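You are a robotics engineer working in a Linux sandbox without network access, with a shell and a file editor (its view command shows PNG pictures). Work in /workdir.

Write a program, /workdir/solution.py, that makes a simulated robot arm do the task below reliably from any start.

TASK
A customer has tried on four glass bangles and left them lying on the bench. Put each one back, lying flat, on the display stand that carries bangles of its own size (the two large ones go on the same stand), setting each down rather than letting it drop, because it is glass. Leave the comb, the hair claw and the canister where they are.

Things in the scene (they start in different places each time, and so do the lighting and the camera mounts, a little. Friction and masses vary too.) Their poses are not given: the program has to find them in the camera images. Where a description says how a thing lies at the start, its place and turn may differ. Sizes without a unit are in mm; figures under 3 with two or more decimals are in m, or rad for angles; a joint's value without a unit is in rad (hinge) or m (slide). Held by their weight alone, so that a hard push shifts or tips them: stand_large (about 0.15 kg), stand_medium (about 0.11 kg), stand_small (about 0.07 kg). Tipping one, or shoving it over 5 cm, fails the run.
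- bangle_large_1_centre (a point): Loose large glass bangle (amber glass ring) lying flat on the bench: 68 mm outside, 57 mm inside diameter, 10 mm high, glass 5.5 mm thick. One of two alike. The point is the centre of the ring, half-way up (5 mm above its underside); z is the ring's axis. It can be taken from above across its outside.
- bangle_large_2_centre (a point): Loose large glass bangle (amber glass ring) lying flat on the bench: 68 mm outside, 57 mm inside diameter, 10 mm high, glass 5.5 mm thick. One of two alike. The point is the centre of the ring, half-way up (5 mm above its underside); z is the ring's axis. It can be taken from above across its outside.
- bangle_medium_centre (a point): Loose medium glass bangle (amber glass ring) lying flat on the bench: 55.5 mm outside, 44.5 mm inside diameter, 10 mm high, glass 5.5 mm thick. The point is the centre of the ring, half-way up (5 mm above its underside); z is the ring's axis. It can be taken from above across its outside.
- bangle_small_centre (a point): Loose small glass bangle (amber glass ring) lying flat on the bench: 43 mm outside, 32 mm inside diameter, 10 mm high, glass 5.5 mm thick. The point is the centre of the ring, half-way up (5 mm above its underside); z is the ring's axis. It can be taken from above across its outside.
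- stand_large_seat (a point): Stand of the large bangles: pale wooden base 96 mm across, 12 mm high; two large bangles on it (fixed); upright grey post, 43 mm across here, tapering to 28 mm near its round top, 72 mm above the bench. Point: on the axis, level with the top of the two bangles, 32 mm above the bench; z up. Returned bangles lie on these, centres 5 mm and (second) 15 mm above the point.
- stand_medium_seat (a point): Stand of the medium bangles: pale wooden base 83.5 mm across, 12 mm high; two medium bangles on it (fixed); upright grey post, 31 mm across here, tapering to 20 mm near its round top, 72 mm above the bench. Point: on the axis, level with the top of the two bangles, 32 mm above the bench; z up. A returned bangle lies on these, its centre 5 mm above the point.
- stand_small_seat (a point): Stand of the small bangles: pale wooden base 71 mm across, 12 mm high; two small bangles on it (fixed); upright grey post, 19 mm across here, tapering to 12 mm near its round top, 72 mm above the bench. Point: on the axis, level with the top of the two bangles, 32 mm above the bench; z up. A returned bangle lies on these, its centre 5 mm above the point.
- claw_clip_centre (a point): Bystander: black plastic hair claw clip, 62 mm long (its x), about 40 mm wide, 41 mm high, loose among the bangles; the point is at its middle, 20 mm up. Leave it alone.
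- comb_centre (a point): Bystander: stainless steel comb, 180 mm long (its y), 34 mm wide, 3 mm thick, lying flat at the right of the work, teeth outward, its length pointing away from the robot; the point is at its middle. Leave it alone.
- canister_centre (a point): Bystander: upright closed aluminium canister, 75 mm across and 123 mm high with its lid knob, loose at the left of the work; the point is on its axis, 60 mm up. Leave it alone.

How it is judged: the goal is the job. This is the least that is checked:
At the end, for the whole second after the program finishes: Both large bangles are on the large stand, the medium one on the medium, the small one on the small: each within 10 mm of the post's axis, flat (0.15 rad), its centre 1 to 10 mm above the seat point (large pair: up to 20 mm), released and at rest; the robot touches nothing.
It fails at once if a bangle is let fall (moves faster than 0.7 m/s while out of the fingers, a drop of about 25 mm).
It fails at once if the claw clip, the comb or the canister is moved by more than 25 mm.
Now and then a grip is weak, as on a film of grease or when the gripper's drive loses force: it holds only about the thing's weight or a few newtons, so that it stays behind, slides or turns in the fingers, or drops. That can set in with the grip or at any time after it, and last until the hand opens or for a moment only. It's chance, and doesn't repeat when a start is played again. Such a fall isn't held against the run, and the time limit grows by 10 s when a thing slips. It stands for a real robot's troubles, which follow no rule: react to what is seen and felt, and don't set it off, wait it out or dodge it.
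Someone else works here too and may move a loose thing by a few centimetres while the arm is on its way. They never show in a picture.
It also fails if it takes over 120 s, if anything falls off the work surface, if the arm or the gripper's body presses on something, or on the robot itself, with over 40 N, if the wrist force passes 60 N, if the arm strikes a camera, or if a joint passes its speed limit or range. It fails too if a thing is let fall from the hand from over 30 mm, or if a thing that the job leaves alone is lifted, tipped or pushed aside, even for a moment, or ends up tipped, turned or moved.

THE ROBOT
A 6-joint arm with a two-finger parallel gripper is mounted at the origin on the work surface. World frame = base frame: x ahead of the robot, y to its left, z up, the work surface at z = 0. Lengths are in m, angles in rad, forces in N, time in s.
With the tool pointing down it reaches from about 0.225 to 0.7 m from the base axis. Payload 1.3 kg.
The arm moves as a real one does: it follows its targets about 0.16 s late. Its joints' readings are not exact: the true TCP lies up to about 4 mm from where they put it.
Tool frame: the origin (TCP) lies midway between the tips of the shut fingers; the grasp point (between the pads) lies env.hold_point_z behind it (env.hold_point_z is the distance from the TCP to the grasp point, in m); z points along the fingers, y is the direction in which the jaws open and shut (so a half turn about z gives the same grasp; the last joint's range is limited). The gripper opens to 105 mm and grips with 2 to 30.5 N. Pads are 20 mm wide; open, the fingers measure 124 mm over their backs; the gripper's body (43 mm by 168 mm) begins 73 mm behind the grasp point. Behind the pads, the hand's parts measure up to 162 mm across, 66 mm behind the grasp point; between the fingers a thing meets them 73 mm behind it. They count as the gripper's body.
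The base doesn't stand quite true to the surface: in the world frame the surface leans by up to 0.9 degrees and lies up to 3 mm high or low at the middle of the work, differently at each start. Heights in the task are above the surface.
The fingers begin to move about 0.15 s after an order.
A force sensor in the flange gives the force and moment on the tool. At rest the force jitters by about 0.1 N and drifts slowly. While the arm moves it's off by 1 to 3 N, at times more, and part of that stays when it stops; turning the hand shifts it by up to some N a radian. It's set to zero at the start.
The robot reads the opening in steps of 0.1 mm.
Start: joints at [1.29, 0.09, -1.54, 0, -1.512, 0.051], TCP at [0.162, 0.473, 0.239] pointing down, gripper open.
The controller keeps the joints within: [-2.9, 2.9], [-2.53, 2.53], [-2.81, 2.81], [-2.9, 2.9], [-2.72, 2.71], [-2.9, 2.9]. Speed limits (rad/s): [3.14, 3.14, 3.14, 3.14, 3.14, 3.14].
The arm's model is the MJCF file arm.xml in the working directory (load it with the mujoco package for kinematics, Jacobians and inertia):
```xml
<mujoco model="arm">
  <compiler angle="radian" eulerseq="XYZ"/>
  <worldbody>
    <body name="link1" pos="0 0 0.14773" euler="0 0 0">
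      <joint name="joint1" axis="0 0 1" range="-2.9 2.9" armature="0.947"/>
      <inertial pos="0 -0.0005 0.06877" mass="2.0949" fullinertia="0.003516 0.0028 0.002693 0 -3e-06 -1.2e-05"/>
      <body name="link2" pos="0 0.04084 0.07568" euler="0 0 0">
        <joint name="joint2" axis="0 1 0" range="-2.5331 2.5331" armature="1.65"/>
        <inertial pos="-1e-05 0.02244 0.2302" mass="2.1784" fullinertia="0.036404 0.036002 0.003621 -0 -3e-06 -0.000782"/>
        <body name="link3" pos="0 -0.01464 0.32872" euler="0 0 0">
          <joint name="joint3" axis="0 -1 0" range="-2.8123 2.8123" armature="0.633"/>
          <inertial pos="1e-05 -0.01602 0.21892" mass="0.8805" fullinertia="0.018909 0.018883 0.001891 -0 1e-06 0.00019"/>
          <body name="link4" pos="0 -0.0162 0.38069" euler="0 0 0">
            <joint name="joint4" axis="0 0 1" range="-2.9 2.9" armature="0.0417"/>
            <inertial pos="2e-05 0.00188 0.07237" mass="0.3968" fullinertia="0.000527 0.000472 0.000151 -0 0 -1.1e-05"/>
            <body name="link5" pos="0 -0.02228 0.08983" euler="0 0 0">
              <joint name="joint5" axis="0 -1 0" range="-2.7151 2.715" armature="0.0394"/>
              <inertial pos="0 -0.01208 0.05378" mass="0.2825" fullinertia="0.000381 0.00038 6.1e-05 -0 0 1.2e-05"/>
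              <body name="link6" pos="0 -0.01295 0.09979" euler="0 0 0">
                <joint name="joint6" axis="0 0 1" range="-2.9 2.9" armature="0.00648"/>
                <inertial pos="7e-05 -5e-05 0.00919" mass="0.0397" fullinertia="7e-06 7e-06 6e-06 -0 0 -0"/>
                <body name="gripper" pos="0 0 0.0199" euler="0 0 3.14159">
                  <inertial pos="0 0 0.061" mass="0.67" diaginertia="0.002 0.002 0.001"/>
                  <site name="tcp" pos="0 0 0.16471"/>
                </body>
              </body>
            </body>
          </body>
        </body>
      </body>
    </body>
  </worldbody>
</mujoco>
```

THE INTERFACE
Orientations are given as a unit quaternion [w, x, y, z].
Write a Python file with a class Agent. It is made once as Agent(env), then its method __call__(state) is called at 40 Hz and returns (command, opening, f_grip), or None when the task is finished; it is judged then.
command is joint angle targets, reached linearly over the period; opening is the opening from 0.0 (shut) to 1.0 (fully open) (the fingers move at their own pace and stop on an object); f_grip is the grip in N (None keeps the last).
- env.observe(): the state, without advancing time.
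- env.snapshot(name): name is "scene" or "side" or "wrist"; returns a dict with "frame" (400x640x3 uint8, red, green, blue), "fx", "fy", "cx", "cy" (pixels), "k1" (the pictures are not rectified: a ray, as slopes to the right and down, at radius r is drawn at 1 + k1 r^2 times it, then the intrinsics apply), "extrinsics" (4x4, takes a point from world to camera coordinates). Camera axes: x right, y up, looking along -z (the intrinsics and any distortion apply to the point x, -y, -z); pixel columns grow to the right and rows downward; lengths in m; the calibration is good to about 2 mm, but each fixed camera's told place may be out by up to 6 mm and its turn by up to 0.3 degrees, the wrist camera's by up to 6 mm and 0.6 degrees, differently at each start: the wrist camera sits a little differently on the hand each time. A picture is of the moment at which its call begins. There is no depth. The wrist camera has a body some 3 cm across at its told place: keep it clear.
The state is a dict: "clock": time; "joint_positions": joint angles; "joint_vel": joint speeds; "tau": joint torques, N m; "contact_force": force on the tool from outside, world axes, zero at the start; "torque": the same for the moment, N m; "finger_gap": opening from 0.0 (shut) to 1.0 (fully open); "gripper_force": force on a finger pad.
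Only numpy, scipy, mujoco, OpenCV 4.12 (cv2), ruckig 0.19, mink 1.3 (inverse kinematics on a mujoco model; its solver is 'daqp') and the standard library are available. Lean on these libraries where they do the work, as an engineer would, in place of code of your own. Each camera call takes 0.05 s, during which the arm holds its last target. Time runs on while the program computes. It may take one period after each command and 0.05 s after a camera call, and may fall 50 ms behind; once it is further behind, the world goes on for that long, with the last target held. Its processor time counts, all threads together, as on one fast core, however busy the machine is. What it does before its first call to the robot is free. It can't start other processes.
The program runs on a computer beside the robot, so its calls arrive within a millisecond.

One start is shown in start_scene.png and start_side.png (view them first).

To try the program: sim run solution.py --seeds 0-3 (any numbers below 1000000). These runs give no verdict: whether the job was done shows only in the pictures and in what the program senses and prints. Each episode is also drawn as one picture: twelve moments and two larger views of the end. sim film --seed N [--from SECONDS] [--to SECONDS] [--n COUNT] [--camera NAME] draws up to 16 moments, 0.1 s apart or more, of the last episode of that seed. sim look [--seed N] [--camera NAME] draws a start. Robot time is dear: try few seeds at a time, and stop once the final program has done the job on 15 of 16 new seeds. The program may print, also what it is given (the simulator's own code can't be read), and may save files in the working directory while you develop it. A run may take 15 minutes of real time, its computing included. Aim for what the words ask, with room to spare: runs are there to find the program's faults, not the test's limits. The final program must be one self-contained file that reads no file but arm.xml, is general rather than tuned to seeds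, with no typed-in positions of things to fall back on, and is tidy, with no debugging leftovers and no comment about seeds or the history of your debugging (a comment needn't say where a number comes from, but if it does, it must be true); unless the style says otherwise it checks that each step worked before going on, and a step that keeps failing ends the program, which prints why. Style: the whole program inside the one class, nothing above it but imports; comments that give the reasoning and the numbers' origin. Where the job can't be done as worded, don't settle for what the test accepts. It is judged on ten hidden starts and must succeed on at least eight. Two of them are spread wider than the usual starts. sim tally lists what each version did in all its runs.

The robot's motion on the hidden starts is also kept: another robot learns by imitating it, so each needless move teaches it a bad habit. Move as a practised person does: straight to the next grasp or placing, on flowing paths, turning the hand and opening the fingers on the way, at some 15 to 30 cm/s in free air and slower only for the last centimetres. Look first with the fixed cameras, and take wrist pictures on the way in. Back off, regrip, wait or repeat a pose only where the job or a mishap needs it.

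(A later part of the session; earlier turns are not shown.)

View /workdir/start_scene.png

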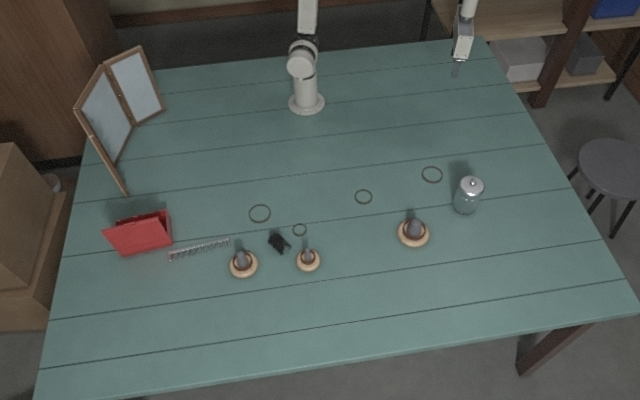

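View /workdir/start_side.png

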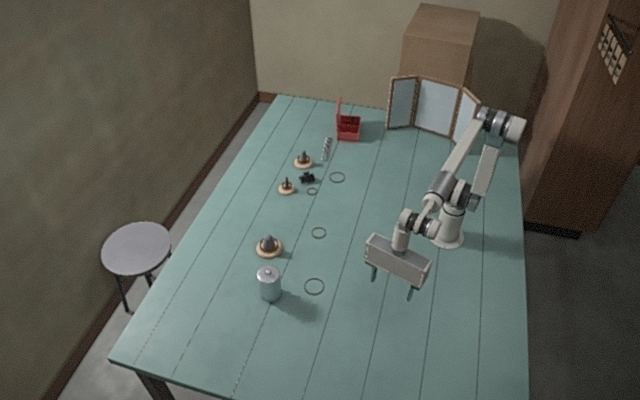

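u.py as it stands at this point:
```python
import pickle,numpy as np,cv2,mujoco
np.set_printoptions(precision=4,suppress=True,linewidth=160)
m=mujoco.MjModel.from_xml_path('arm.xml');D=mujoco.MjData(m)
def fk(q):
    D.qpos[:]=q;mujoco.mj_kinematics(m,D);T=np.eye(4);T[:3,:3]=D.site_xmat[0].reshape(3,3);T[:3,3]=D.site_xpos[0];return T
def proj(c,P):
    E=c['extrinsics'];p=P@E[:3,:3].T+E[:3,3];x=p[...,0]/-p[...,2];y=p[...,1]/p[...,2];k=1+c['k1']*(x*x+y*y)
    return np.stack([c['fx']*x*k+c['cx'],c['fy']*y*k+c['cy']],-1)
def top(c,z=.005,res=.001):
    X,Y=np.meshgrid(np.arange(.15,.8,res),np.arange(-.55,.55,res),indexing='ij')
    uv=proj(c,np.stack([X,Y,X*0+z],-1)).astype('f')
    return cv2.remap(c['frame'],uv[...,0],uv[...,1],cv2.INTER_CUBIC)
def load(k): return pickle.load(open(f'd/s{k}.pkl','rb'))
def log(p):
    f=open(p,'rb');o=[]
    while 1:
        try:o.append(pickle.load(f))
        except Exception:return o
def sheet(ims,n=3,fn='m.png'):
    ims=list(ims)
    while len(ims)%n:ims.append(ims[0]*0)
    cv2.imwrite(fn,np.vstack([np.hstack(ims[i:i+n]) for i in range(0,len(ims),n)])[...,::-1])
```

```bash
cd /workdir; cat > solution.py <<'E'
import itertools
from types import SimpleNamespace

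import cv2
import mink
import mujoco
import numpy as np
import ruckig
from scipy.optimize import least_squares
from scipy.spatial.transform import Rotation


class Agent:
    """Puts four glass bangles back on the stands of their size.

    The fixed cameras give the layout, good to a centimetre or two. The wrist camera, calibrated
    on the fingertips, gives the last millimetres on the way in: the rims of bangles and stand
    bases have known sizes, so one picture yields their place and their height. The force sensor
    tells when a bangle has been set down.

    The job is a generator that yields one command per period. A hand pose is (x, y, z, yaw) of
    the TCP, with the tool pointing down. Lengths are in m.
    """

    PERIOD = 0.025

    # Sizes from the task: outer radius of the bangle, of its stand's base and of the post.
    SIZES = {"large": (0.034, 0.048, 0.0215),
             "medium": (0.02775, 0.04175, 0.0155),
             "small": (0.0215, 0.0355, 0.0095)}
    LOOSE = ("large", "large", "medium", "small")
    BANGLE_HEIGHT, BASE_HEIGHT, SEAT_HEIGHT, POST_HEIGHT = 0.010, 0.012, 0.032, 0.072
    CLIP_HEIGHT, CANISTER_HEIGHT = 0.041, 0.123
    FULL_GAP = 0.105

    # Outline edges of the open fingers in the tool frame (mm), fitted to wrist pictures: tip and
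    # back of each finger, then two edges of the smooth pad. Each runs with the finger on its right
    # in the picture.
    FINGER_EDGES = np.array([[[10.55, -60.0, 0], [10.55, -56.5, 0]],
                             [[10.55, -61.16, -25], [10.55, -60.49, -1]],
                             [[10.55, 56.5, 0], [10.55, 60.0, 0]],
                             [[10.55, 60.49, -1], [10.55, 61.16, -25]],
                             [[-7.33, 52.5, -1.26], [7.33, 52.5, -1.26]],
                             [[-8.33, 52.5, -13.3], [-8.33, 52.5, -2.3]]]) / 1000

    SPEED, CLIMB, CREEP, TURN = 0.27, 0.20, 0.014, 1.2   # m/s across, up, into contact; rad/s
    CRUISE = 0.095      # fingertips over the bench on the way: 2 cm above the posts
    TIP_HEIGHT = 0.003  # at the grasp: clear of the bench, with the pads on the upper glass
    JAW_ROOM = 0.008    # beside the bangle on each side; the arm strays up to 3 mm from its path
    GRIP = 12.0         # ample for a few tens of grams, yet the bangle slides before it is crushed
    ATTEMPTS = 5
    CELL = 0.002        # of the top views; a fixed camera's pixel covers about 3 mm

    def __init__(self, env):
        cv2.setNumThreads(1)
        self.env = env
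        model = mujoco.MjModel.from_xml_path("arm.xml")
        self.commanded, self.measured = mink.Configuration(model), mink.Configuration(model)
        self.tcp_task = mink.FrameTask("tcp", "site", position_cost=1.0, orientation_cost=0.3)
        # Height is planned apart from x, y and yaw, so that lift, travel and descent overlap.
        self.across = self.planner(acceleration=[0.7, 0.7, 3.0], jerk=[5.0, 5.0, 20.0])
        self.upward = self.planner(acceleration=[0.9], jerk=[8.0])
        self.opening, self.grip = 1.0, self.GRIP
        self.mount_fix = np.eye(4)
        self.bench = 0.0
        self.registered = False
        self.bangles, self.stands = [], {}
        self.clutter = np.zeros((0, 3))     # x, y, height of what is neither bangle nor stand
        self.state = None
        self.job = self.run()

    def __call__(self, state):
        self.state = state
        try:
            return next(self.job, None)
        except RuntimeError as reason:
            print(f"Stopped: {reason}")
            return None

    # ------------------------------------------------------------------ the job

    def run(self):
        self.commanded.update(self.state["joint_positions"])
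        tool = self.tool()
        self.across.now.current_position = [*tool[:2, 3], np.arctan2(tool[1, 0], tool[0, 0])]
        self.upward.now.current_position = [tool[2, 3]]
        self.halt()
        self.survey()
        self.calibrate_wrist()
        while self.bangles:
            bangle = self.next_bangle()
            for _ in range(self.ATTEMPTS):
                trouble = yield from self.put_back(bangle)
                if trouble:
                    print(f"{bangle.size} bangle: {trouble}")
                    yield from self.recover(bangle)
                if bangle not in self.bangles:
                    break
            else:
                raise RuntimeError(f"the {bangle.size} bangle failed {self.ATTEMPTS} times: {trouble}")
        yield from self.rise()
        print("All four bangles are on their stands.")

    def next_bangle(self):
        """The first bangle of the order with the least empty travel."""
        def travel(order):
            starts = [self.pose()[:2]] + [self.stands[b.size].at[:2] for b in order]
            return sum(np.linalg.norm(b.at[:2] - start) for b, start in zip(order, starts))
        return min(itertools.permutations(self.bangles), key=travel)[0]

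    def put_back(self, bangle):
        """One attempt. Returns None, or what went wrong."""
        return ((yield from self.reach(bangle)) or (yield from self.grasp(bangle))
                or (yield from self.carry(bangle)) or (yield from self.release(bangle)))

    def reach(self, bangle):
        """Bring the open fingers down around the bangle, following it with the wrist camera."""
        gap = 2 * (bangle.radius + self.JAW_ROOM)
        obstacles = self.obstacles(bangle)
        yaw = self.choose_yaw(bangle, gap, obstacles)
        seen, misses, next_look, unloaded = False, 0, 0.0, self.lift_force()
        while True:
            tip = self.tool()[:3, 3]
            if tip[2] > self.bench + self.POST_HEIGHT or self.gap() < gap:
                self.opening = gap / self.FULL_GAP
            height = tip[2] - bangle.at[2]
            if self.state["clock"] >= next_look and height > 0.012 and self.in_view(bangle):
                shot = yield from self.wrist_picture()
                next_look = self.state["clock"] + 0.3
                before = bangle.at
                seen = self.sight(shot, bangle)
                misses = 0 if seen else misses + 1
                if misses > 3:
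                    return "it is not where it was seen"
                if seen and height > 0.055:
                    self.update_clutter(shot, bangle)
                    obstacles = self.obstacles(bangle)
                    moved = np.linalg.norm(bangle.at[:2] - before[:2]) > 0.02
                    if moved or bangle.fallen or self.crowding(bangle, [yaw], gap, obstacles)[0] > 0.5:
                        yaw = self.choose_yaw(bangle, gap, obstacles, yaw)
            goal = np.r_[bangle.at[:2], bangle.at[2] - self.BANGLE_HEIGHT / 2 + self.TIP_HEIGHT, yaw]
            self.steer(goal, seen, gap, 0.0, obstacles, creep=0.025)
            yield self.step()
            if tip[2] > goal[2] + 0.05:
                unloaded = self.lift_force()
            elif self.lift_force() - unloaded > 5.0:
                # Low enough to grip, the fingertips have only met the bench a little early.
                self.yield_to_contact()
                return None if tip[2] < goal[2] + 0.004 else "the fingers met something beside it"
            if seen and np.linalg.norm(tip - goal[:3]) < 0.003 and abs(self.pose()[2] - goal[2]) < 3e-4:
                return None
            if self.resting(2.0):
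                return "the hand could not get down to it"

    def grasp(self, bangle):
        """Close on the bangle and check the width and the force of the grip."""
        # Aim well inside the glass, so that a lost bangle shows as a shrinking gap, but not so far
        # that empty fingers would then close on the post.
        self.opening, self.grip = (2 * bangle.radius - 0.014) / self.FULL_GAP, self.GRIP
        firm = 0
        for _ in range(32):
            yield self.step()
            firm = firm + 1 if self.holds(bangle) and self.state["gripper_force"] > self.GRIP / 2 else 0
            if firm == 3:
                return None
        return "the grip is weak" if self.holds(bangle) else "the fingers missed it"

    def carry(self, bangle):
        """Take the bangle to its stand, down over the post and on until it touches the pile."""
        stand = self.stands[bangle.size]
        gap = 2 * (bangle.radius + self.JAW_ROOM)
        yaw = self.choose_yaw(stand, gap, self.obstacles(bangle, stand))
        obstacles = self.obstacles(bangle)
        tool = self.tool()
        held, tilt = np.array([0.0, 0.0, tool[2, 3] - bangle.at[2]]), 0.0    # in the tool frame
        seen, misses, next_look, forces = False, 0, 0.0, []
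        while True:
            tool = self.tool()
            centre = tool[:3, 3] + tool[:3, :3] @ held
            if not self.holds(bangle):
                bangle.at = np.r_[centre[:2], self.bench + self.BANGLE_HEIGHT / 2]
                return "it slipped from the fingers"
            height = centre[2] - self.seat(stand)
            near = np.linalg.norm(centre[:2] - stand.at[:2]) < 0.015
            if (self.state["clock"] >= next_look and height > 0.03 and self.in_view(stand)):
                shot = yield from self.wrist_picture()
                next_look = self.state["clock"] + 0.3
                held, tilt = self.sight_held(shot, bangle, held, tilt)
                if self.sight(shot, stand):
                    seen, obstacles = True, self.obstacles(bangle)
                elif not seen and near:
                    misses += 1
                    if misses > 3:
                        raise RuntimeError(f"the {stand.size} stand is not where it was seen")
            # The tool's z points down, so a bangle that hangs low needs the hand that much higher.
            goal = np.r_[stand.at[:2] - held[0] * np.array([np.cos(yaw), np.sin(yaw)]),
                         self.seat(stand) + held[2] - 0.003, yaw]
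            hang = max(held[2] + self.BANGLE_HEIGHT / 2 + bangle.radius * abs(np.sin(tilt)), 0.0)
            self.steer(goal, seen, gap, bangle.radius, obstacles, self.CREEP, hang)
            if abs(tilt) > 0.1 and near and height < 0.025:
                self.grip = 3.0     # lets the pile swivel a crooked bangle level
            yield self.step()

            # The force reading wanders by a newton or more, so contact is a rise over its recent level.
            forces.append(self.lift_force())
            push = np.mean(forces[-2:]) - np.median(forces[-20:])
            if near and height < 0.004 and push > 1.8 or height < -0.0015 and near:
                self.yield_to_contact()
                return None
            if near and push > 4.0:
                self.yield_to_contact()
                return "it met the post"
            if self.resting(0.4) and near and height < 0.004:
                return None
            if self.resting(2.0):
                raise RuntimeError(f"the hand could not get down to the {stand.size} stand")

    def release(self, bangle):
        """Open the fingers and, on the way up, check that the bangle has stayed on the pile."""
        stand = self.stands[bangle.size]
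        yield from self.let_go(bangle)
        self.head_up()
        while self.tool()[2, 3] < self.seat(stand) + 0.004:
            yield self.step()
        shot = yield from self.wrist_picture()
        if not self.on_pile(shot, stand):
            return "it is not lying on its stand"
        self.tick_off(bangle)
        return None

    def let_go(self, bangle):
        self.opening = 2 * (bangle.radius + self.JAW_ROOM) / self.FULL_GAP
        for _ in range(40):
            yield self.step()
            if self.gap() > 2 * bangle.radius + 0.002:
                return
        raise RuntimeError("the fingers do not open")

    def tick_off(self, bangle):
        self.bangles.remove(bangle)
        self.stands[bangle.size].returned += 1

    def recover(self, bangle):
        """After a mishap, get clear and find out where the bangle is now."""
        stand = self.stands[bangle.size]
        self.halt()
        if self.holds(bangle) and self.tool()[2, 3] > bangle.at[2] + 0.015:
            yield from self.rise()
            trouble = (yield from self.carry(bangle)) or (yield from self.release(bangle))
            if trouble is None:
                return
            if self.holds(bangle):
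                raise RuntimeError(f"the {bangle.size} bangle does not go over the post")
        self.opening = 2 * (bangle.radius + self.JAW_ROOM) / self.FULL_GAP
        yield from self.rise()
        bangle.fallen = True
        shot = yield from self.wrist_picture()
        if self.find_again(bangle, [shot]):
            return
        if self.in_view(stand) and self.sight(shot, stand) and self.on_pile(shot, stand):
            return self.tick_off(bangle)
        if self.find_again(bangle, self.fixed_pictures()):
            return
        raise RuntimeError(f"the {bangle.size} bangle is nowhere to be seen")

    def holds(self, bangle):
        # The rim is faceted and the pads give a little: the gap is within 2 mm of the diameter.
        return abs(self.gap() - 2 * bangle.radius) < 0.004

    def seat(self, stand):
        """Height of the centre of the next bangle on this stand."""
        return (stand.at[2] - self.BASE_HEIGHT / 2 + self.SEAT_HEIGHT
                + (stand.returned + 0.5) * self.BANGLE_HEIGHT)

    # ------------------------------------------------------------------ motion

    def planner(self, acceleration, jerk):
        axes = len(jerk)
        now = ruckig.InputParameter(axes)
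        now.max_acceleration, now.max_jerk, now.max_velocity = acceleration, jerk, [self.CLIMB] * axes
        now.synchronization = ruckig.Synchronization.Phase      # straight lines
        return SimpleNamespace(solver=ruckig.Ruckig(axes, self.PERIOD), now=now,
                               next=ruckig.OutputParameter(axes))

    def pose(self):
        """The commanded hand pose. The arm follows the same path 0.16 s later."""
        x, y, yaw = self.across.now.current_position
        return np.array([x, y, self.upward.now.current_position[0], yaw])

    def tool(self):
        """The measured tool frame."""
        self.measured.update(self.state["joint_positions"])
        return self.measured.get_transform_frame_to_world("tcp", "site").as_matrix()

    def gap(self):
        return self.state["finger_gap"] * self.FULL_GAP

    def lift_force(self):
        # Only the vertical part is used: the other two shift by many newtons as the hand turns.
        return self.state["contact_force"][2]

    def advance(self):
        for planner in (self.across, self.upward):
            planner.solver.update(planner.now, planner.next)
            planner.next.pass_to_input(planner.now)
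        if np.abs(self.across.now.current_velocity + self.upward.now.current_velocity).max() > 1e-3:
            self.last_moved = self.state["clock"]

    def step(self):
        """Move on by one period and return the command."""
        self.advance()
        *position, yaw = self.pose()
        down = mink.SO3.from_z_radians(yaw) @ mink.SO3.from_x_radians(np.pi)
        self.tcp_task.set_target(mink.SE3.from_rotation_and_translation(down, np.array(position)))
        for _ in range(2):
            change = mink.solve_ik(self.commanded, [self.tcp_task], 1.0, "daqp", damping=1e-5)
            self.commanded.integrate_inplace(change, 1.0)
        return self.commanded.q.copy(), self.opening, self.grip

    def resting(self, seconds):
        return self.state["clock"] - self.last_moved > seconds

    def halt(self):
        """Brake to a stop along the present course."""
        for planner in (self.across, self.upward):
            now = planner.now
            velocity, limit = np.array(now.current_velocity), np.array(now.max_acceleration)
            braking = np.max(np.abs(velocity) / limit + limit / np.array(now.max_jerk))
            now.target_position = list(now.current_position + velocity * braking / 2)
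        self.last_moved = self.state["clock"]

    def yield_to_contact(self):
        """The command runs ahead of the arm: take back the part that would only add pressure."""
        now = self.upward.now
        now.current_position = now.target_position = [max(self.pose()[2], self.tool()[2, 3] - 0.0005)]
        now.current_velocity = now.current_acceleration = [0.0]

    def head_up(self):
        self.upward.now.max_velocity = [self.CLIMB]
        self.upward.now.target_position = [max(self.bench + self.CRUISE, self.pose()[2])]

    def rise(self):
        self.head_up()
        yield self.step()
        while not self.resting(0.2):
            yield self.step()

    def steer(self, goal, confirmed, gap, load, obstacles, creep, hang=0.0):
        """Aim the planners along an arch that ends straight down on the goal.

        The hand stays above whatever lies under the rest of its path and sinks as the goal nears.
        It goes all the way down only when it is lined up with a goal the wrist camera has confirmed.
        load is the radius of a held bangle, hang how far that reaches below the fingertips.
        """
        pose = self.pose()
        way = goal - pose
        distance = np.linalg.norm(way[:2])
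        off = distance + 0.05 * abs(way[3])     # the fingers are some 5 cm from the axis
        if confirmed and off < 0.004:
            height, free = goal[2], True
        else:
            along = np.linspace(0, 1, 2 + int(off / 0.02))
            floor = self.floor(pose + along[:, None] * way, gap, load, obstacles) + hang
            hover = goal[2] + (0.015 if confirmed else 0.06) + 1.2 * off
            height = max(floor.max(), min(hover, self.bench + self.CRUISE + hang))
            # In its first 0.12 s a sideways move covers under 2 mm, so it may start that early.
            soon = pose[2] + 0.12 * max(self.upward.now.current_velocity[0], 0.0)
            needed = max(floor[along * off < 0.045].max(), min(height, self.bench + 0.03))
            free = soon > needed - 0.003
        if free and not np.allclose(self.across.now.target_position, goal[[0, 1, 3]], 0, 1e-6):
            share = np.abs(way[:2]).max() / distance if distance > 0.01 else 1.0
            self.across.now.max_velocity = [self.SPEED * share] * 2 + [self.TURN]
            self.across.now.target_position = list(goal[[0, 1, 3]])
        if height > pose[2]:
            speed = self.CLIMB
        elif distance > 0.1:
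            speed = np.clip(self.SPEED * (pose[2] - height) / (distance - 0.09), 0.02, self.CLIMB)
        else:
            speed = np.clip(4.5 * (pose[2] - goal[2] - 0.003), creep, self.CLIMB)
        self.upward.now.max_velocity, self.upward.now.target_position = [speed], [height]

    # ------------------------------------------------------------------ clearance

    def obstacles(self, *ignored):
        """Points (x, y, height over the bench) on everything but the ignored things."""
        angles = np.linspace(0, 2 * np.pi, 32, endpoint=False)
        circle = np.c_[np.cos(angles), np.sin(angles)]
        rims = [(b, b.radius, self.BANGLE_HEIGHT) for b in self.bangles]
        for stand in self.stands.values():
            bangle, base, post = self.SIZES[stand.size]
            pile = self.SEAT_HEIGHT + stand.returned * self.BANGLE_HEIGHT
            rims += [(stand, base, self.BASE_HEIGHT), (stand, bangle, pile), (stand, post, self.POST_HEIGHT)]
        return np.vstack([self.clutter] + [np.c_[thing.at[:2] + radius * circle, np.full(32, height)]
                                           for thing, radius, height in rims
                                           if not any(thing is other for other in ignored)])

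    def clearances(self, poses, gap, load, obstacles):
        """For each part of the hand: its height above the fingertips, and its distance in plan
        from each obstacle point in each pose. The obstacles' heights come with them."""
        near = np.all((obstacles[:, :2] > poses[:, :2].min(0) - 0.13)
                      & (obstacles[:, :2] < poses[:, :2].max(0) + 0.13), axis=1)
        dx, dy = (obstacles[near, :2] - poses[:, None, :2]).transpose(2, 0, 1)
        cos, sin = np.cos(poses[:, 3:]), np.sin(poses[:, 3:])
        x, y = dx * cos + dy * sin, dx * sin - dy * cos
        # Boxes in the tool frame (middle in x, half sizes, underside): fingers, body, wrist camera.
        for middle, half_x, half_y, underside in ((0.0, max(0.011, load), gap / 2 + 0.010, 0.0),
                                                  (0.0, 0.022, 0.084, 0.077),
                                                  (0.060, 0.045, 0.030, 0.120)):
            distance = np.hypot(np.maximum(abs(x - middle) - half_x, 0), np.maximum(abs(y) - half_y, 0))
            yield underside, distance, obstacles[near, 2]

    def floor(self, poses, gap, load, obstacles):
        """The lowest fingertip height in each pose that clears the obstacles by 12 mm."""
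        tops = [np.where(distance < 0.012, heights - underside, 0.0).max(1, initial=0.0)
                for underside, distance, heights in self.clearances(poses, gap, load, obstacles)]
        return self.bench + np.max(tops, axis=0) + 0.012

    def crowding(self, thing, yaws, gap, obstacles):
        """How tight it is for the lowered hand at each yaw: 0 with 25 mm to spare, 1 at a touch."""
        poses = np.array([[*thing.at, yaw] for yaw in yaws])
        tips = self.SEAT_HEIGHT if thing.is_stand else 0.0
        total = 0.0
        for underside, distance, heights in self.clearances(poses, gap, 0.0, obstacles):
            room = distance[:, heights > tips + underside - 0.008].min(1, initial=0.025)
            total = total + (1 - room / 0.025) ** 2
        return total

    def choose_yaw(self, thing, gap, obstacles, planned=None):
        """A round thing can be held any way round: turn the hand only as far as room requires."""
        planned = self.pose()[3] if planned is None else planned
        yaws = planned + np.radians(np.arange(-240, 241, 6))
        # The last joint takes up the difference between yaw and bearing; its range is 2.9.
        yaws = yaws[abs(yaws - np.arctan2(thing.at[1], thing.at[0])) < 2.5]
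        cost = self.crowding(thing, yaws, gap, obstacles) + 0.12 * abs(yaws - planned)
        # A bangle that has come to lean on something is taken across its level diameter.
        if np.linalg.norm(thing.lean) > 0.12:
            cost += 0.5 * np.sin(yaws - np.arctan2(thing.lean[1], thing.lean[0])) ** 2
        return yaws[cost.argmin()]

    # ------------------------------------------------------------------ cameras

    def picture(self, camera):
        """A snapshot with log colours, in which contrasts do not depend on the lighting."""
        shot = SimpleNamespace(**self.env.snapshot(camera))
        shot.log = cv2.GaussianBlur(cv2.LUT(shot.frame, np.log(np.arange(4, 260, dtype=np.float32))),
                                    (3, 3), 0.7 if camera == "wrist" else 0.4)
        return shot

    def fixed_pictures(self):
        return [self.picture("scene"), self.picture("side")]

    def wrist_picture(self):
        """A picture on the move. The call holds the target for two periods; the command gains one
        before and one after, so that the arm glides through."""
        self.advance()
        yield self.step()
        tool, gap = self.tool(), self.gap()
        shot = self.picture("wrist")
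        shot.extrinsics, shot.tool, shot.gap = self.mount_fix @ shot.extrinsics, tool, gap
        self.advance()
        return shot

    @staticmethod
    def project(shot, points):
        local = points @ shot.extrinsics[:3, :3].T + shot.extrinsics[:3, 3]
        slopes = local[..., :2] * [1, -1] / -local[..., 2:]
        # Far outside the picture the distortion formula would fold back, so it is held there.
        spread = np.minimum((slopes ** 2).sum(-1, keepdims=True), 1.5)
        return slopes * (1 + shot.k1 * spread) * [shot.fx, shot.fy] + [shot.cx, shot.cy]

    @staticmethod
    def sample(image, pixels):
        """Image values at fractional pixels; NaN outside the picture."""
        flat = pixels.reshape(len(pixels), -1, 2).astype(np.float32)
        values = cv2.remap(image, flat, None, cv2.INTER_LINEAR, borderValue=(np.nan,) * 3)
        return values.reshape(pixels.shape[:-1] + image.shape[2:])

    @staticmethod
    def normals(pixels):
        """Unit normals of pixel curves, pointing to the left of their direction in the picture."""
        along = np.gradient(pixels, axis=-2)
        return along[..., ::-1] * [1, -1] / np.linalg.norm(along, axis=-1, keepdims=True)

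    def fit_edges(self, image, outline, start, scale, windows, prior=None):
        """Fit the parameters of outline() to edges where the image falls off to the outline's left.

        Edges are sought across the outline within ever narrower windows (pixels). Returns the
        parameters and, for each outline point, whether it lies on an edge.
        """
        values = np.array(start, float)
        for window in windows:
            pixels = outline(values)
            normal = self.normals(pixels).reshape(-1, 2)
            offsets = np.arange(-window, window + 0.1, 0.25)
            across = pixels.reshape(-1, 1, 2) + offsets[:, None] * normal[:, None]
            drop = np.nan_to_num(self.sample(image, across - normal[:, None])
                                 - self.sample(image, across + normal[:, None]))
            edges, clear = across[np.arange(len(drop)), drop.argmax(1)], drop.max(1) > 0.08

            def residuals(trial):
                misfit = ((outline(trial).reshape(-1, 2) - edges) * normal).sum(1) * clear
                return misfit if prior is None else np.r_[misfit, prior(trial)]

            fit = least_squares(residuals, values, x_scale=scale, loss="cauchy",
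                                f_scale=max(0.6, window / 5), ftol=1e-3, max_nfev=8)
            values = fit.x
        return values, clear & (abs(fit.fun[:len(clear)]) < 1.2)

    def calibrate_wrist(self):
        """Correct the wrist camera's told pose so that the fingers are where it sees them."""
        shot = self.picture("wrist")
        told = shot.extrinsics @ self.tool()
        share = np.linspace(0, 1, 12)[:, None]
        points = self.FINGER_EDGES[:, :1] * (1 - share) + self.FINGER_EDGES[:, 1:] * share
        spread = np.array([0.0035] * 3 + [0.006] * 3)       # 0.6 of the task's 6 mm and 0.6 degrees
        dark = -shot.log[..., 1]

        def correction(values):
            matrix = np.eye(4)
            matrix[:3, :3], matrix[:3, 3] = Rotation.from_rotvec(values[3:]).as_matrix(), values[:3]
            return matrix

        def outline(values):
            shot.extrinsics = correction(values) @ told
            return self.project(shot, points)

        # The fingers may be 25 pixels out, so each is first sought as a whole.
        pixels = outline(np.zeros(6))
        normal = self.normals(pixels)
        shifts = np.mgrid[-30:31, -30:31].reshape(2, -1).T
        for finger in (slice(0, 2), slice(2, 6)):
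            tried, aside = pixels[finger] + shifts[:, None, None], 1.5 * normal[finger]
            drop = np.nan_to_num(self.sample(dark, tried - aside) - self.sample(dark, tried + aside))
            pixels[finger] += shifts[drop.clip(-0.1, 0.12).sum((1, 2)).argmax()]
        rough = least_squares(lambda v: np.r_[(outline(v) - pixels).ravel() / 3, v / spread],
                              np.zeros(6), x_scale=spread).x
        values, fits = self.fit_edges(dark, outline, rough, spread, (4, 2, 2), lambda v: 0.4 * v / spread)
        if fits.mean() < 0.6:
            raise RuntimeError("the wrist camera does not show the fingertips clearly")
        self.mount_fix = correction(values)
        self.wrist = SimpleNamespace(**{**vars(shot), "extrinsics": self.mount_fix @ told})

    # ------------------------------------------------------------------ finding things

    def grid(self, middle, half_x, half_y):
        x, y = (np.arange(-half, half, self.CELL) for half in (half_x, half_y))
        return np.stack(np.meshgrid(x, y, indexing="ij"), -1) + middle

    def work_area(self):
        """The bench ahead of the robot, to a little beyond its reach."""
        return self.grid((0.46, 0.0), 0.34, 0.62)

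    def top_view(self, shot, grid, height):
        """The picture laid on a level plane, where rims at that height are true circles."""
        points = np.dstack([grid, np.full(grid.shape[:2], height)])
        return self.sample(shot.log, self.project(shot, points))

    def circle_score(self, view, radius, is_stand):
        """For each cell, the share of a circle about it that looks like the wanted rim."""
        red, green = view[..., 0], view[..., 1]
        pad = int(radius / self.CELL) + 8
        images = [np.pad(image, pad, constant_values=np.nan) for image in (green, red - green)]
        score = np.zeros(green.shape, np.float32)
        for angle in np.linspace(0, 2 * np.pi, 20, endpoint=False):
            def at(image, r):
                row, column = pad + r / self.CELL * np.array([np.cos(angle), np.sin(angle)])
                move = np.float32([[1, 0, -column], [0, 1, -row]])
                return cv2.warpAffine(images[image], move, score.shape[::-1])
            if is_stand:    # wood is redder than the bench outside it, and not much darker
                inner, outer = radius - 0.004, radius + 0.004
                match = np.minimum((at(1, inner) - at(1, outer)) / 0.3,
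                                   (at(0, inner) - at(0, outer) + 0.6) / 0.3)
            else:           # glass is a dark line between two lighter sides
                line = radius - 0.002
                match = (np.minimum(at(0, line - 0.008), at(0, line + 0.008)) - at(0, line)) / 0.12
            score += np.nan_to_num(match).clip(-0.5, 1.0) / 20
        return score

    def best_place(self, shots, grid, thing):
        """Where the thing's rim shows best, away from where other things are, and how well."""
        score = np.max([self.circle_score(self.top_view(shot, grid, thing.at[2]), thing.radius, thing.is_stand)
                        * (1 - 0.05 * rank) for rank, shot in enumerate(shots)], axis=0)
        for other in [*self.stands.values(), *self.bangles]:
            if other is not thing and (other.is_stand or not thing.is_stand):
                score[np.linalg.norm(grid - other.at[:2], axis=-1) < other.radius] = 0
        cell = np.unravel_index(score.argmax(), score.shape)
        return np.r_[grid[cell], thing.at[2]], score[cell]

    def new_thing(self, size, is_stand):
        """at is the centre of a bangle, or of a stand's base; lean the slope of a bangle's axis."""
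        height = self.BASE_HEIGHT if is_stand else self.BANGLE_HEIGHT
        return SimpleNamespace(key=object(), size=size, is_stand=is_stand, radius=self.SIZES[size][is_stand],
                               at=np.array([0.0, 0.0, height / 2]), lean=np.zeros(2), fallen=False, returned=0)

    def survey(self):
        """Find stands, bangles and clutter with the fixed cameras."""
        scene, side = self.fixed_pictures()
        grid = self.work_area()
        for size in self.SIZES:
            stand = self.new_thing(size, True)
            stand.at, score = self.best_place([scene], grid, stand)
            if score < 0.35:
                raise RuntimeError(f"the {size} stand is not to be seen")
            self.stands[size] = stand
        for size in self.LOOSE:
            bangle = self.new_thing(size, False)
            bangle.at, score = self.best_place([scene], grid, bangle)
            if score < 0.8:
                bangle.at, score = self.best_place([scene, side], grid, bangle)
            if score < 0.6:
                raise RuntimeError(f"a {size} bangle is not to be seen")
            self.bangles.append(bangle)

        # The canister mirrors the bench, but its grey lid shows; so does a red box's. Such a patch
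        # is really at lid height if both cameras put it in the same place there (give or take 2 cm).
        lids = []
        for shot in (scene, side):
            view = self.top_view(shot, grid, self.CANISTER_HEIGHT - 0.018)
            redness = view[..., 0] - view[..., 1]
            redness -= np.nanmedian(redness)
            lids.append(self.broad((redness > 0.1) & (redness < 0.35) | (redness > 0.8), 0.046))
        tall = lids[0] & (cv2.dilate(np.uint8(lids[1]), self.disc(0.04)) > 0)
        tall = cv2.dilate(np.uint8(self.broad(tall, 0.04)), self.disc(0.02)) > 0
        self.clutter = np.vstack([self.points(grid, tall, self.CANISTER_HEIGHT),
                                  self.low_clutter(self.top_view(scene, grid, 0.0), grid)])

    def disc(self, diameter):
        return cv2.getStructuringElement(cv2.MORPH_ELLIPSE, (int(diameter / self.CELL) | 1,) * 2)

    def broad(self, mask, width):
        """The mask without its small holes and without parts narrower than width."""
        mask = cv2.morphologyEx(np.uint8(mask), cv2.MORPH_CLOSE, self.disc(width / 3))
        return cv2.morphologyEx(mask, cv2.MORPH_OPEN, self.disc(width)) > 0

    @staticmethod
    def points(grid, mask, height):
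        places = grid[::2, ::2][mask[::2, ::2]]
        return np.c_[places, np.full(len(places), height)]

    def low_clutter(self, view, grid):
        """Whatever is darker or less green than the bench around it, and no bangle or stand."""
        colours = np.exp(np.where(np.isnan(view), np.nanmedian(view, (0, 1)), view))
        coarse = cv2.medianBlur(np.uint8(colours[::4, ::4].clip(1, 255)), 21)
        contrast = cv2.blur(np.log(colours / cv2.resize(coarse, colours.shape[1::-1])), (3, 3))
        mask = (contrast[..., 1] < -0.7) | ((contrast[..., 0] - contrast[..., 1] > 0.05) & (contrast[..., 1] < 0.12))
        for thing in [*self.stands.values(), *self.bangles]:
            # Seen at a slant, a stand's post covers some bench beyond its base.
            margin = 0.018 if thing.is_stand else 0.009
            mask &= np.linalg.norm(grid - thing.at[:2], axis=-1) > thing.radius + margin
        return self.points(grid, self.broad(mask, 0.010), self.CLIP_HEIGHT)

    def update_clutter(self, shot, bangle):
        """Renew the low clutter around the bangle from a wrist picture: things may have been moved."""
        grid = self.grid(bangle.at[:2], 0.08, 0.08)
        shot = SimpleNamespace(**{**vars(shot), "log": shot.log.copy()})
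        for side in (-1, 1):
            corners = itertools.product((-0.013, 0.015), side * (shot.gap / 2 + np.array([-0.004, 0.016])),
                                        (-0.06, 0.003))
            pixels = self.project(shot, np.array(list(corners)) @ shot.tool[:3, :3].T + shot.tool[:3, 3])
            cv2.fillConvexPoly(shot.log, cv2.convexHull(np.int32(pixels)), (np.nan,) * 3)
        view = self.top_view(shot, grid, self.bench)
        visible = np.isfinite(self.sample(view[..., 1], (self.clutter[:, None, 1::-1] - grid[0, 0, ::-1]) / self.CELL))
        keep = ~visible[:, 0] | (self.clutter[:, 2] > self.CLIP_HEIGHT)
        self.clutter = np.vstack([self.clutter[keep], self.low_clutter(view, grid)])

    def find_again(self, bangle, shots):
        place, score = self.best_place(shots, self.work_area(), bangle)
        if score > 0.65:
            bangle.at = place
        return score > 0.65

    # ------------------------------------------------------------------ measuring with the wrist camera

    def rim(self, shot, centre, lean, radius, is_stand=False):
        """The outer outline of a bangle or base, clockwise in the picture.

        Seen at a slant, the outline runs along the upper edge on the far side and the lower edge
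        on the near side. The edges are rounded, which leaves them about 4 mm (bangle) or 3 mm (base)
        from the middle, as fitted to wrist pictures from several heights.
        """
        axis = np.r_[lean, 1.0] / np.sqrt(1 + np.dot(lean, lean))
        first = np.array([axis[2], 0.0, -axis[0]]) / np.hypot(axis[2], axis[0])
        angles = -np.linspace(0, 2 * np.pi, 72, endpoint=False)[:, None]
        outward = np.cos(angles) * first + np.sin(angles) * np.cross(axis, first)
        eye = -shot.extrinsics[:3, 3] @ shot.extrinsics[:3, :3]
        rays = centre + radius * outward - eye
        slant = (rays * outward).sum(1, keepdims=True) / -(rays @ axis)[:, None]
        edge = (0.003 if is_stand else 0.004) * slant / np.hypot(slant, 0.12)
        return self.project(shot, centre + radius * outward + edge * axis)

    @staticmethod
    def glassiness(shot):
        """Dark and red, so the glass stands out from the bench and from the wood alike."""
        return shot.log[..., 0] - 2 * shot.log[..., 1]

    def in_view(self, thing):
        """Whether a wrist picture taken now would show nearly all of the thing's rim."""
        view = SimpleNamespace(**{**vars(self.wrist), "extrinsics": self.wrist.extrinsics @ np.linalg.inv(self.tool())})
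        pixels = self.rim(view, thing.at, np.zeros(2), thing.radius)
        # The lowest quarter of the picture is left out: the fingers hide much of it.
        return np.all((pixels > 0) & (pixels < [640, 350]), axis=1).mean() > 0.85

    def sight(self, shot, thing):
        """Update a bangle's or stand's place from a wrist picture. False if it is not there."""
        # The window allows for the fixed cameras' error plus a shift of some centimetres.
        place, score = self.best_place([shot], self.grid(thing.at[:2], *[0.075 + thing.radius] * 2), thing)
        if score < 0.45:
            return False
        image = shot.log[..., 0] - 0.7 * shot.log[..., 1] if thing.is_stand else self.glassiness(shot)
        values, fits = self.fit_edges(image, lambda v: self.rim(shot, v, thing.lean, thing.radius, thing.is_stand),
                                      place, 0.001, (7, 3))
        lean = thing.lean
        if thing.fallen and fits.mean() < 0.85:
            values, fits = self.fit_edges(image, lambda v: self.rim(shot, v[:3], v[3:], thing.radius),
                                          np.r_[values, lean], [0.001] * 3 + [0.03] * 2, (7, 3, 2))
            values, lean = values[:3], values[3:]
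        # The bench's height and the arm's error together stay within 15 mm; a rim of another
        # size would come out several centimetres high or low.
        if fits.mean() < 0.55 or abs(values[2] - thing.at[2]) > 0.018:
            return False
        shift = values - thing.at
        if not self.registered and np.linalg.norm(shift[:2]) < 0.02:
            # The first sighting shows the error that the fixed camera made in everything.
            self.registered = True
            self.clutter[:, :2] += shift[:2]
            for other in [*self.stands.values(), *self.bangles]:
                other.at = other.at + shift
        thing.at, thing.lean = values, lean
        if not thing.fallen:
            self.bench = values[2] - (self.BASE_HEIGHT if thing.is_stand else self.BANGLE_HEIGHT) / 2
        return True

    def sight_held(self, shot, bangle, held, tilt):
        """The held bangle's centre in the tool frame and its tilt about the line between the pads."""
        def outline(values):
            centre = shot.tool[:3, 3] + shot.tool[:3, :3] @ [values[0], 0.0, values[1]]
            axis = shot.tool[:3, :3] @ [np.sin(values[2]), 0.0, -np.cos(values[2])]
            return self.rim(shot, centre, axis[:2] / axis[2], bangle.radius)

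        image, scale = self.glassiness(shot), [0.001, 0.001, 0.03]
        values, fits = self.fit_edges(image, outline, [held[0], held[2], tilt], scale, (4, 2))
        for trial in (0.0, -0.35, 0.35):    # it may have slid or turned since the last picture
            if fits.mean() > 0.7:
                break
            values, fits = self.fit_edges(image, outline, [held[0], held[2], trial], scale, (12, 5, 2))
        if fits.mean() > 0.7:
            return np.array([values[0], 0.0, values[1]]), values[2]
        return held, tilt

    def on_pile(self, shot, stand):
        return True
E
cat > dev_tail.py <<'E'

_Base = Agent
import pickle, os, time
class Agent(_Base):
    def __init__(s, env):
        super().__init__(env)
        s.name=f'd/r{time.time_ns()}.pkl'; s.f=open(s.name,'wb'); print('log',s.name); s.tmax=0
    def ev(s,*a):
        pickle.dump(('ev',s.state['clock'],a),s.f)
    def picture(s,c):
        sh=super().picture(c); d={k:v for k,v in vars(sh).items() if k!='log'}
        pickle.dump(('im',c,s.state,d,s.mount_fix),s.f); return sh
    def sight(s,shot,t):
        b=t.at.copy(); t0=time.process_time(); r=super().sight(shot,t)
        s.ev('sight',t.size,t.is_stand,r,(t.at*1e3).round(1),((t.at-b)*1e3).round(1),t.lean.round(2),round(float(s.lastfit),2),'tip',(shot.tool[:3,3]*1e3).round(0),round(time.process_time()-t0,3)); return r
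    def fit_edges(s,*a,**k):
        v,f=super().fit_edges(*a,**k); s.lastfit=f.mean(); return v,f
    def sight_held(s,*a):
        t0=time.process_time(); h,t=super().sight_held(*a); s.ev('held',(h*1e3).round(1),round(float(t),2),round(float(s.lastfit),2),round(time.process_time()-t0,3)); return h,t
    def on_pile(s,shot,st):
        r=super().on_pile(shot,st); s.ev('pile',r,st.size,st.at.copy(),st.returned); return r
    def choose_yaw(s,t,gap,obs,*a):
        y=super().choose_yaw(t,gap,obs,*a); s.ev('yaw',t.size,t.is_stand,round(float(y),2),round(float(s.crowding(t,[y],gap,obs)[0]),2)); pickle.dump(('obs',obs,t.at.copy(),y,gap),s.f); return y
    def _w(name):
        def g(s,b):
            r=yield from getattr(_Base,name)(s,b)
            x=''
            if name=='carry': x='tip-seat %.1f'%(1e3*(s.tool()[2,3]-s.seat(s.stands[b.size])))
            s.ev(name,b.size,r,x,'gap %.1f'%(s.gap()*1e3),s.state['contact_force'].round(1)); return r
        return g
    reach=_w('reach');grasp=_w('grasp');carry=_w('carry');release=_w('release');recover=_w('recover')
    def __call__(s,st):
        r=super().__call__(st)
        pickle.dump(('st',st,s.pose(),r),s.f); s.f.flush()
        return r
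E
cat > off.py <<'E'
from u import *
import solution,time,sys,glob
class Env:
    def __init__(s,d):s.d=d
    def snapshot(s,n):return dict(s.d[n])
def start(d):
    a=solution.Agent(Env(d));a.state=d['st'];bp=a.best_place;a.sc=[]
    def b(*x):
        r=bp(*x);a.sc.append(round(float(r[1]),2));return r
    a.best_place=b
    t=time.time();a.survey();t1=time.time();a.calibrate_wrist();print(a.sc,round(t1-t,2),round(time.time()-t1,2),a.mount_fix[:3,3]*1e3,len(a.clutter));return a
def draw(a,d):
    g=a.work_area();im=np.nan_to_num(np.exp(a.top_view(a.picture('scene'),g,0))).clip(0,255).astype('u1')
    for x,y,h in a.obstacles():
        cv2.circle(im,(int((y-g[0,0,1])/.002),int((x-g[0,0,0])/.002)),0,{.041:(0,0,255),.123:(255,255,0)}.get(h,(255,0,0)),-1)
    return im
if __name__=='__main__':
    sheet([draw(start(load(k)),load(k)) for k in range(12)])
E
python off.py
```

View /workdir/m.png

```text
[0.44, 0.5, 0.47, 1.0, 1.0, 1.0, 1.0] 0.96 0.03 [ 2.2716 -2.3043  1.6023] 2458
[0.5, 0.5, 0.51, 1.0, 1.0, 1.0, 1.0] 0.99 0.04 [-3.9718 -1.1873  1.2291] 1916
[0.43, 0.47, 0.49, 1.0, 1.0, 1.0, 1.0] 1.52 0.03 [ 0.84   -2.7669 -1.0005] 3558
[0.52, 0.5, 0.5, 1.0, 1.0, 1.0, 1.0] 1.43 0.04 [0.088  0.9176 3.4918] 3243
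[0.45, 0.42, 0.47, 1.0, 1.0, 1.0, 1.0] 1.48 0.04 [ 0.269   3.7997 -3.3897] 2165
[0.44, 0.47, 0.48, 1.0, 1.0, 1.0, 1.0] 1.46 0.05 [ 1.4638  5.7458 -0.4466] 2615
[0.47, 0.54, 0.55, 1.0, 1.0, 1.0, 1.0] 1.52 0.04 [ 1.599  -0.002   4.8804] 3935
[0.55, 0.45, 0.53, 1.0, 0.99, 1.0, 1.0] 1.32 0.04 [-2.1657  1.0566  2.1414] 2152
[0.53, 0.44, 0.43, 1.0, 1.0, 1.0, 1.0] 1.42 0.04 [-2.0932 -0.6341  1.734 ] 2613
[0.53, 0.45, 0.53, 1.0, 1.0, 1.0, 1.0] 1.52 0.06 [2.0467 0.3677 2.4489] 2235
[0.44, 0.45, 0.49, 1.0, 1.0, 1.0, 1.0] 1.48 0.04 [-3.3119 -1.5645 -2.7949] 3136
[0.48, 0.52, 0.55, 1.0, 1.0, 1.0, 1.0] 1.35 0.04 [ 0.4671 -3.0264 -2.424 ] 1791
```

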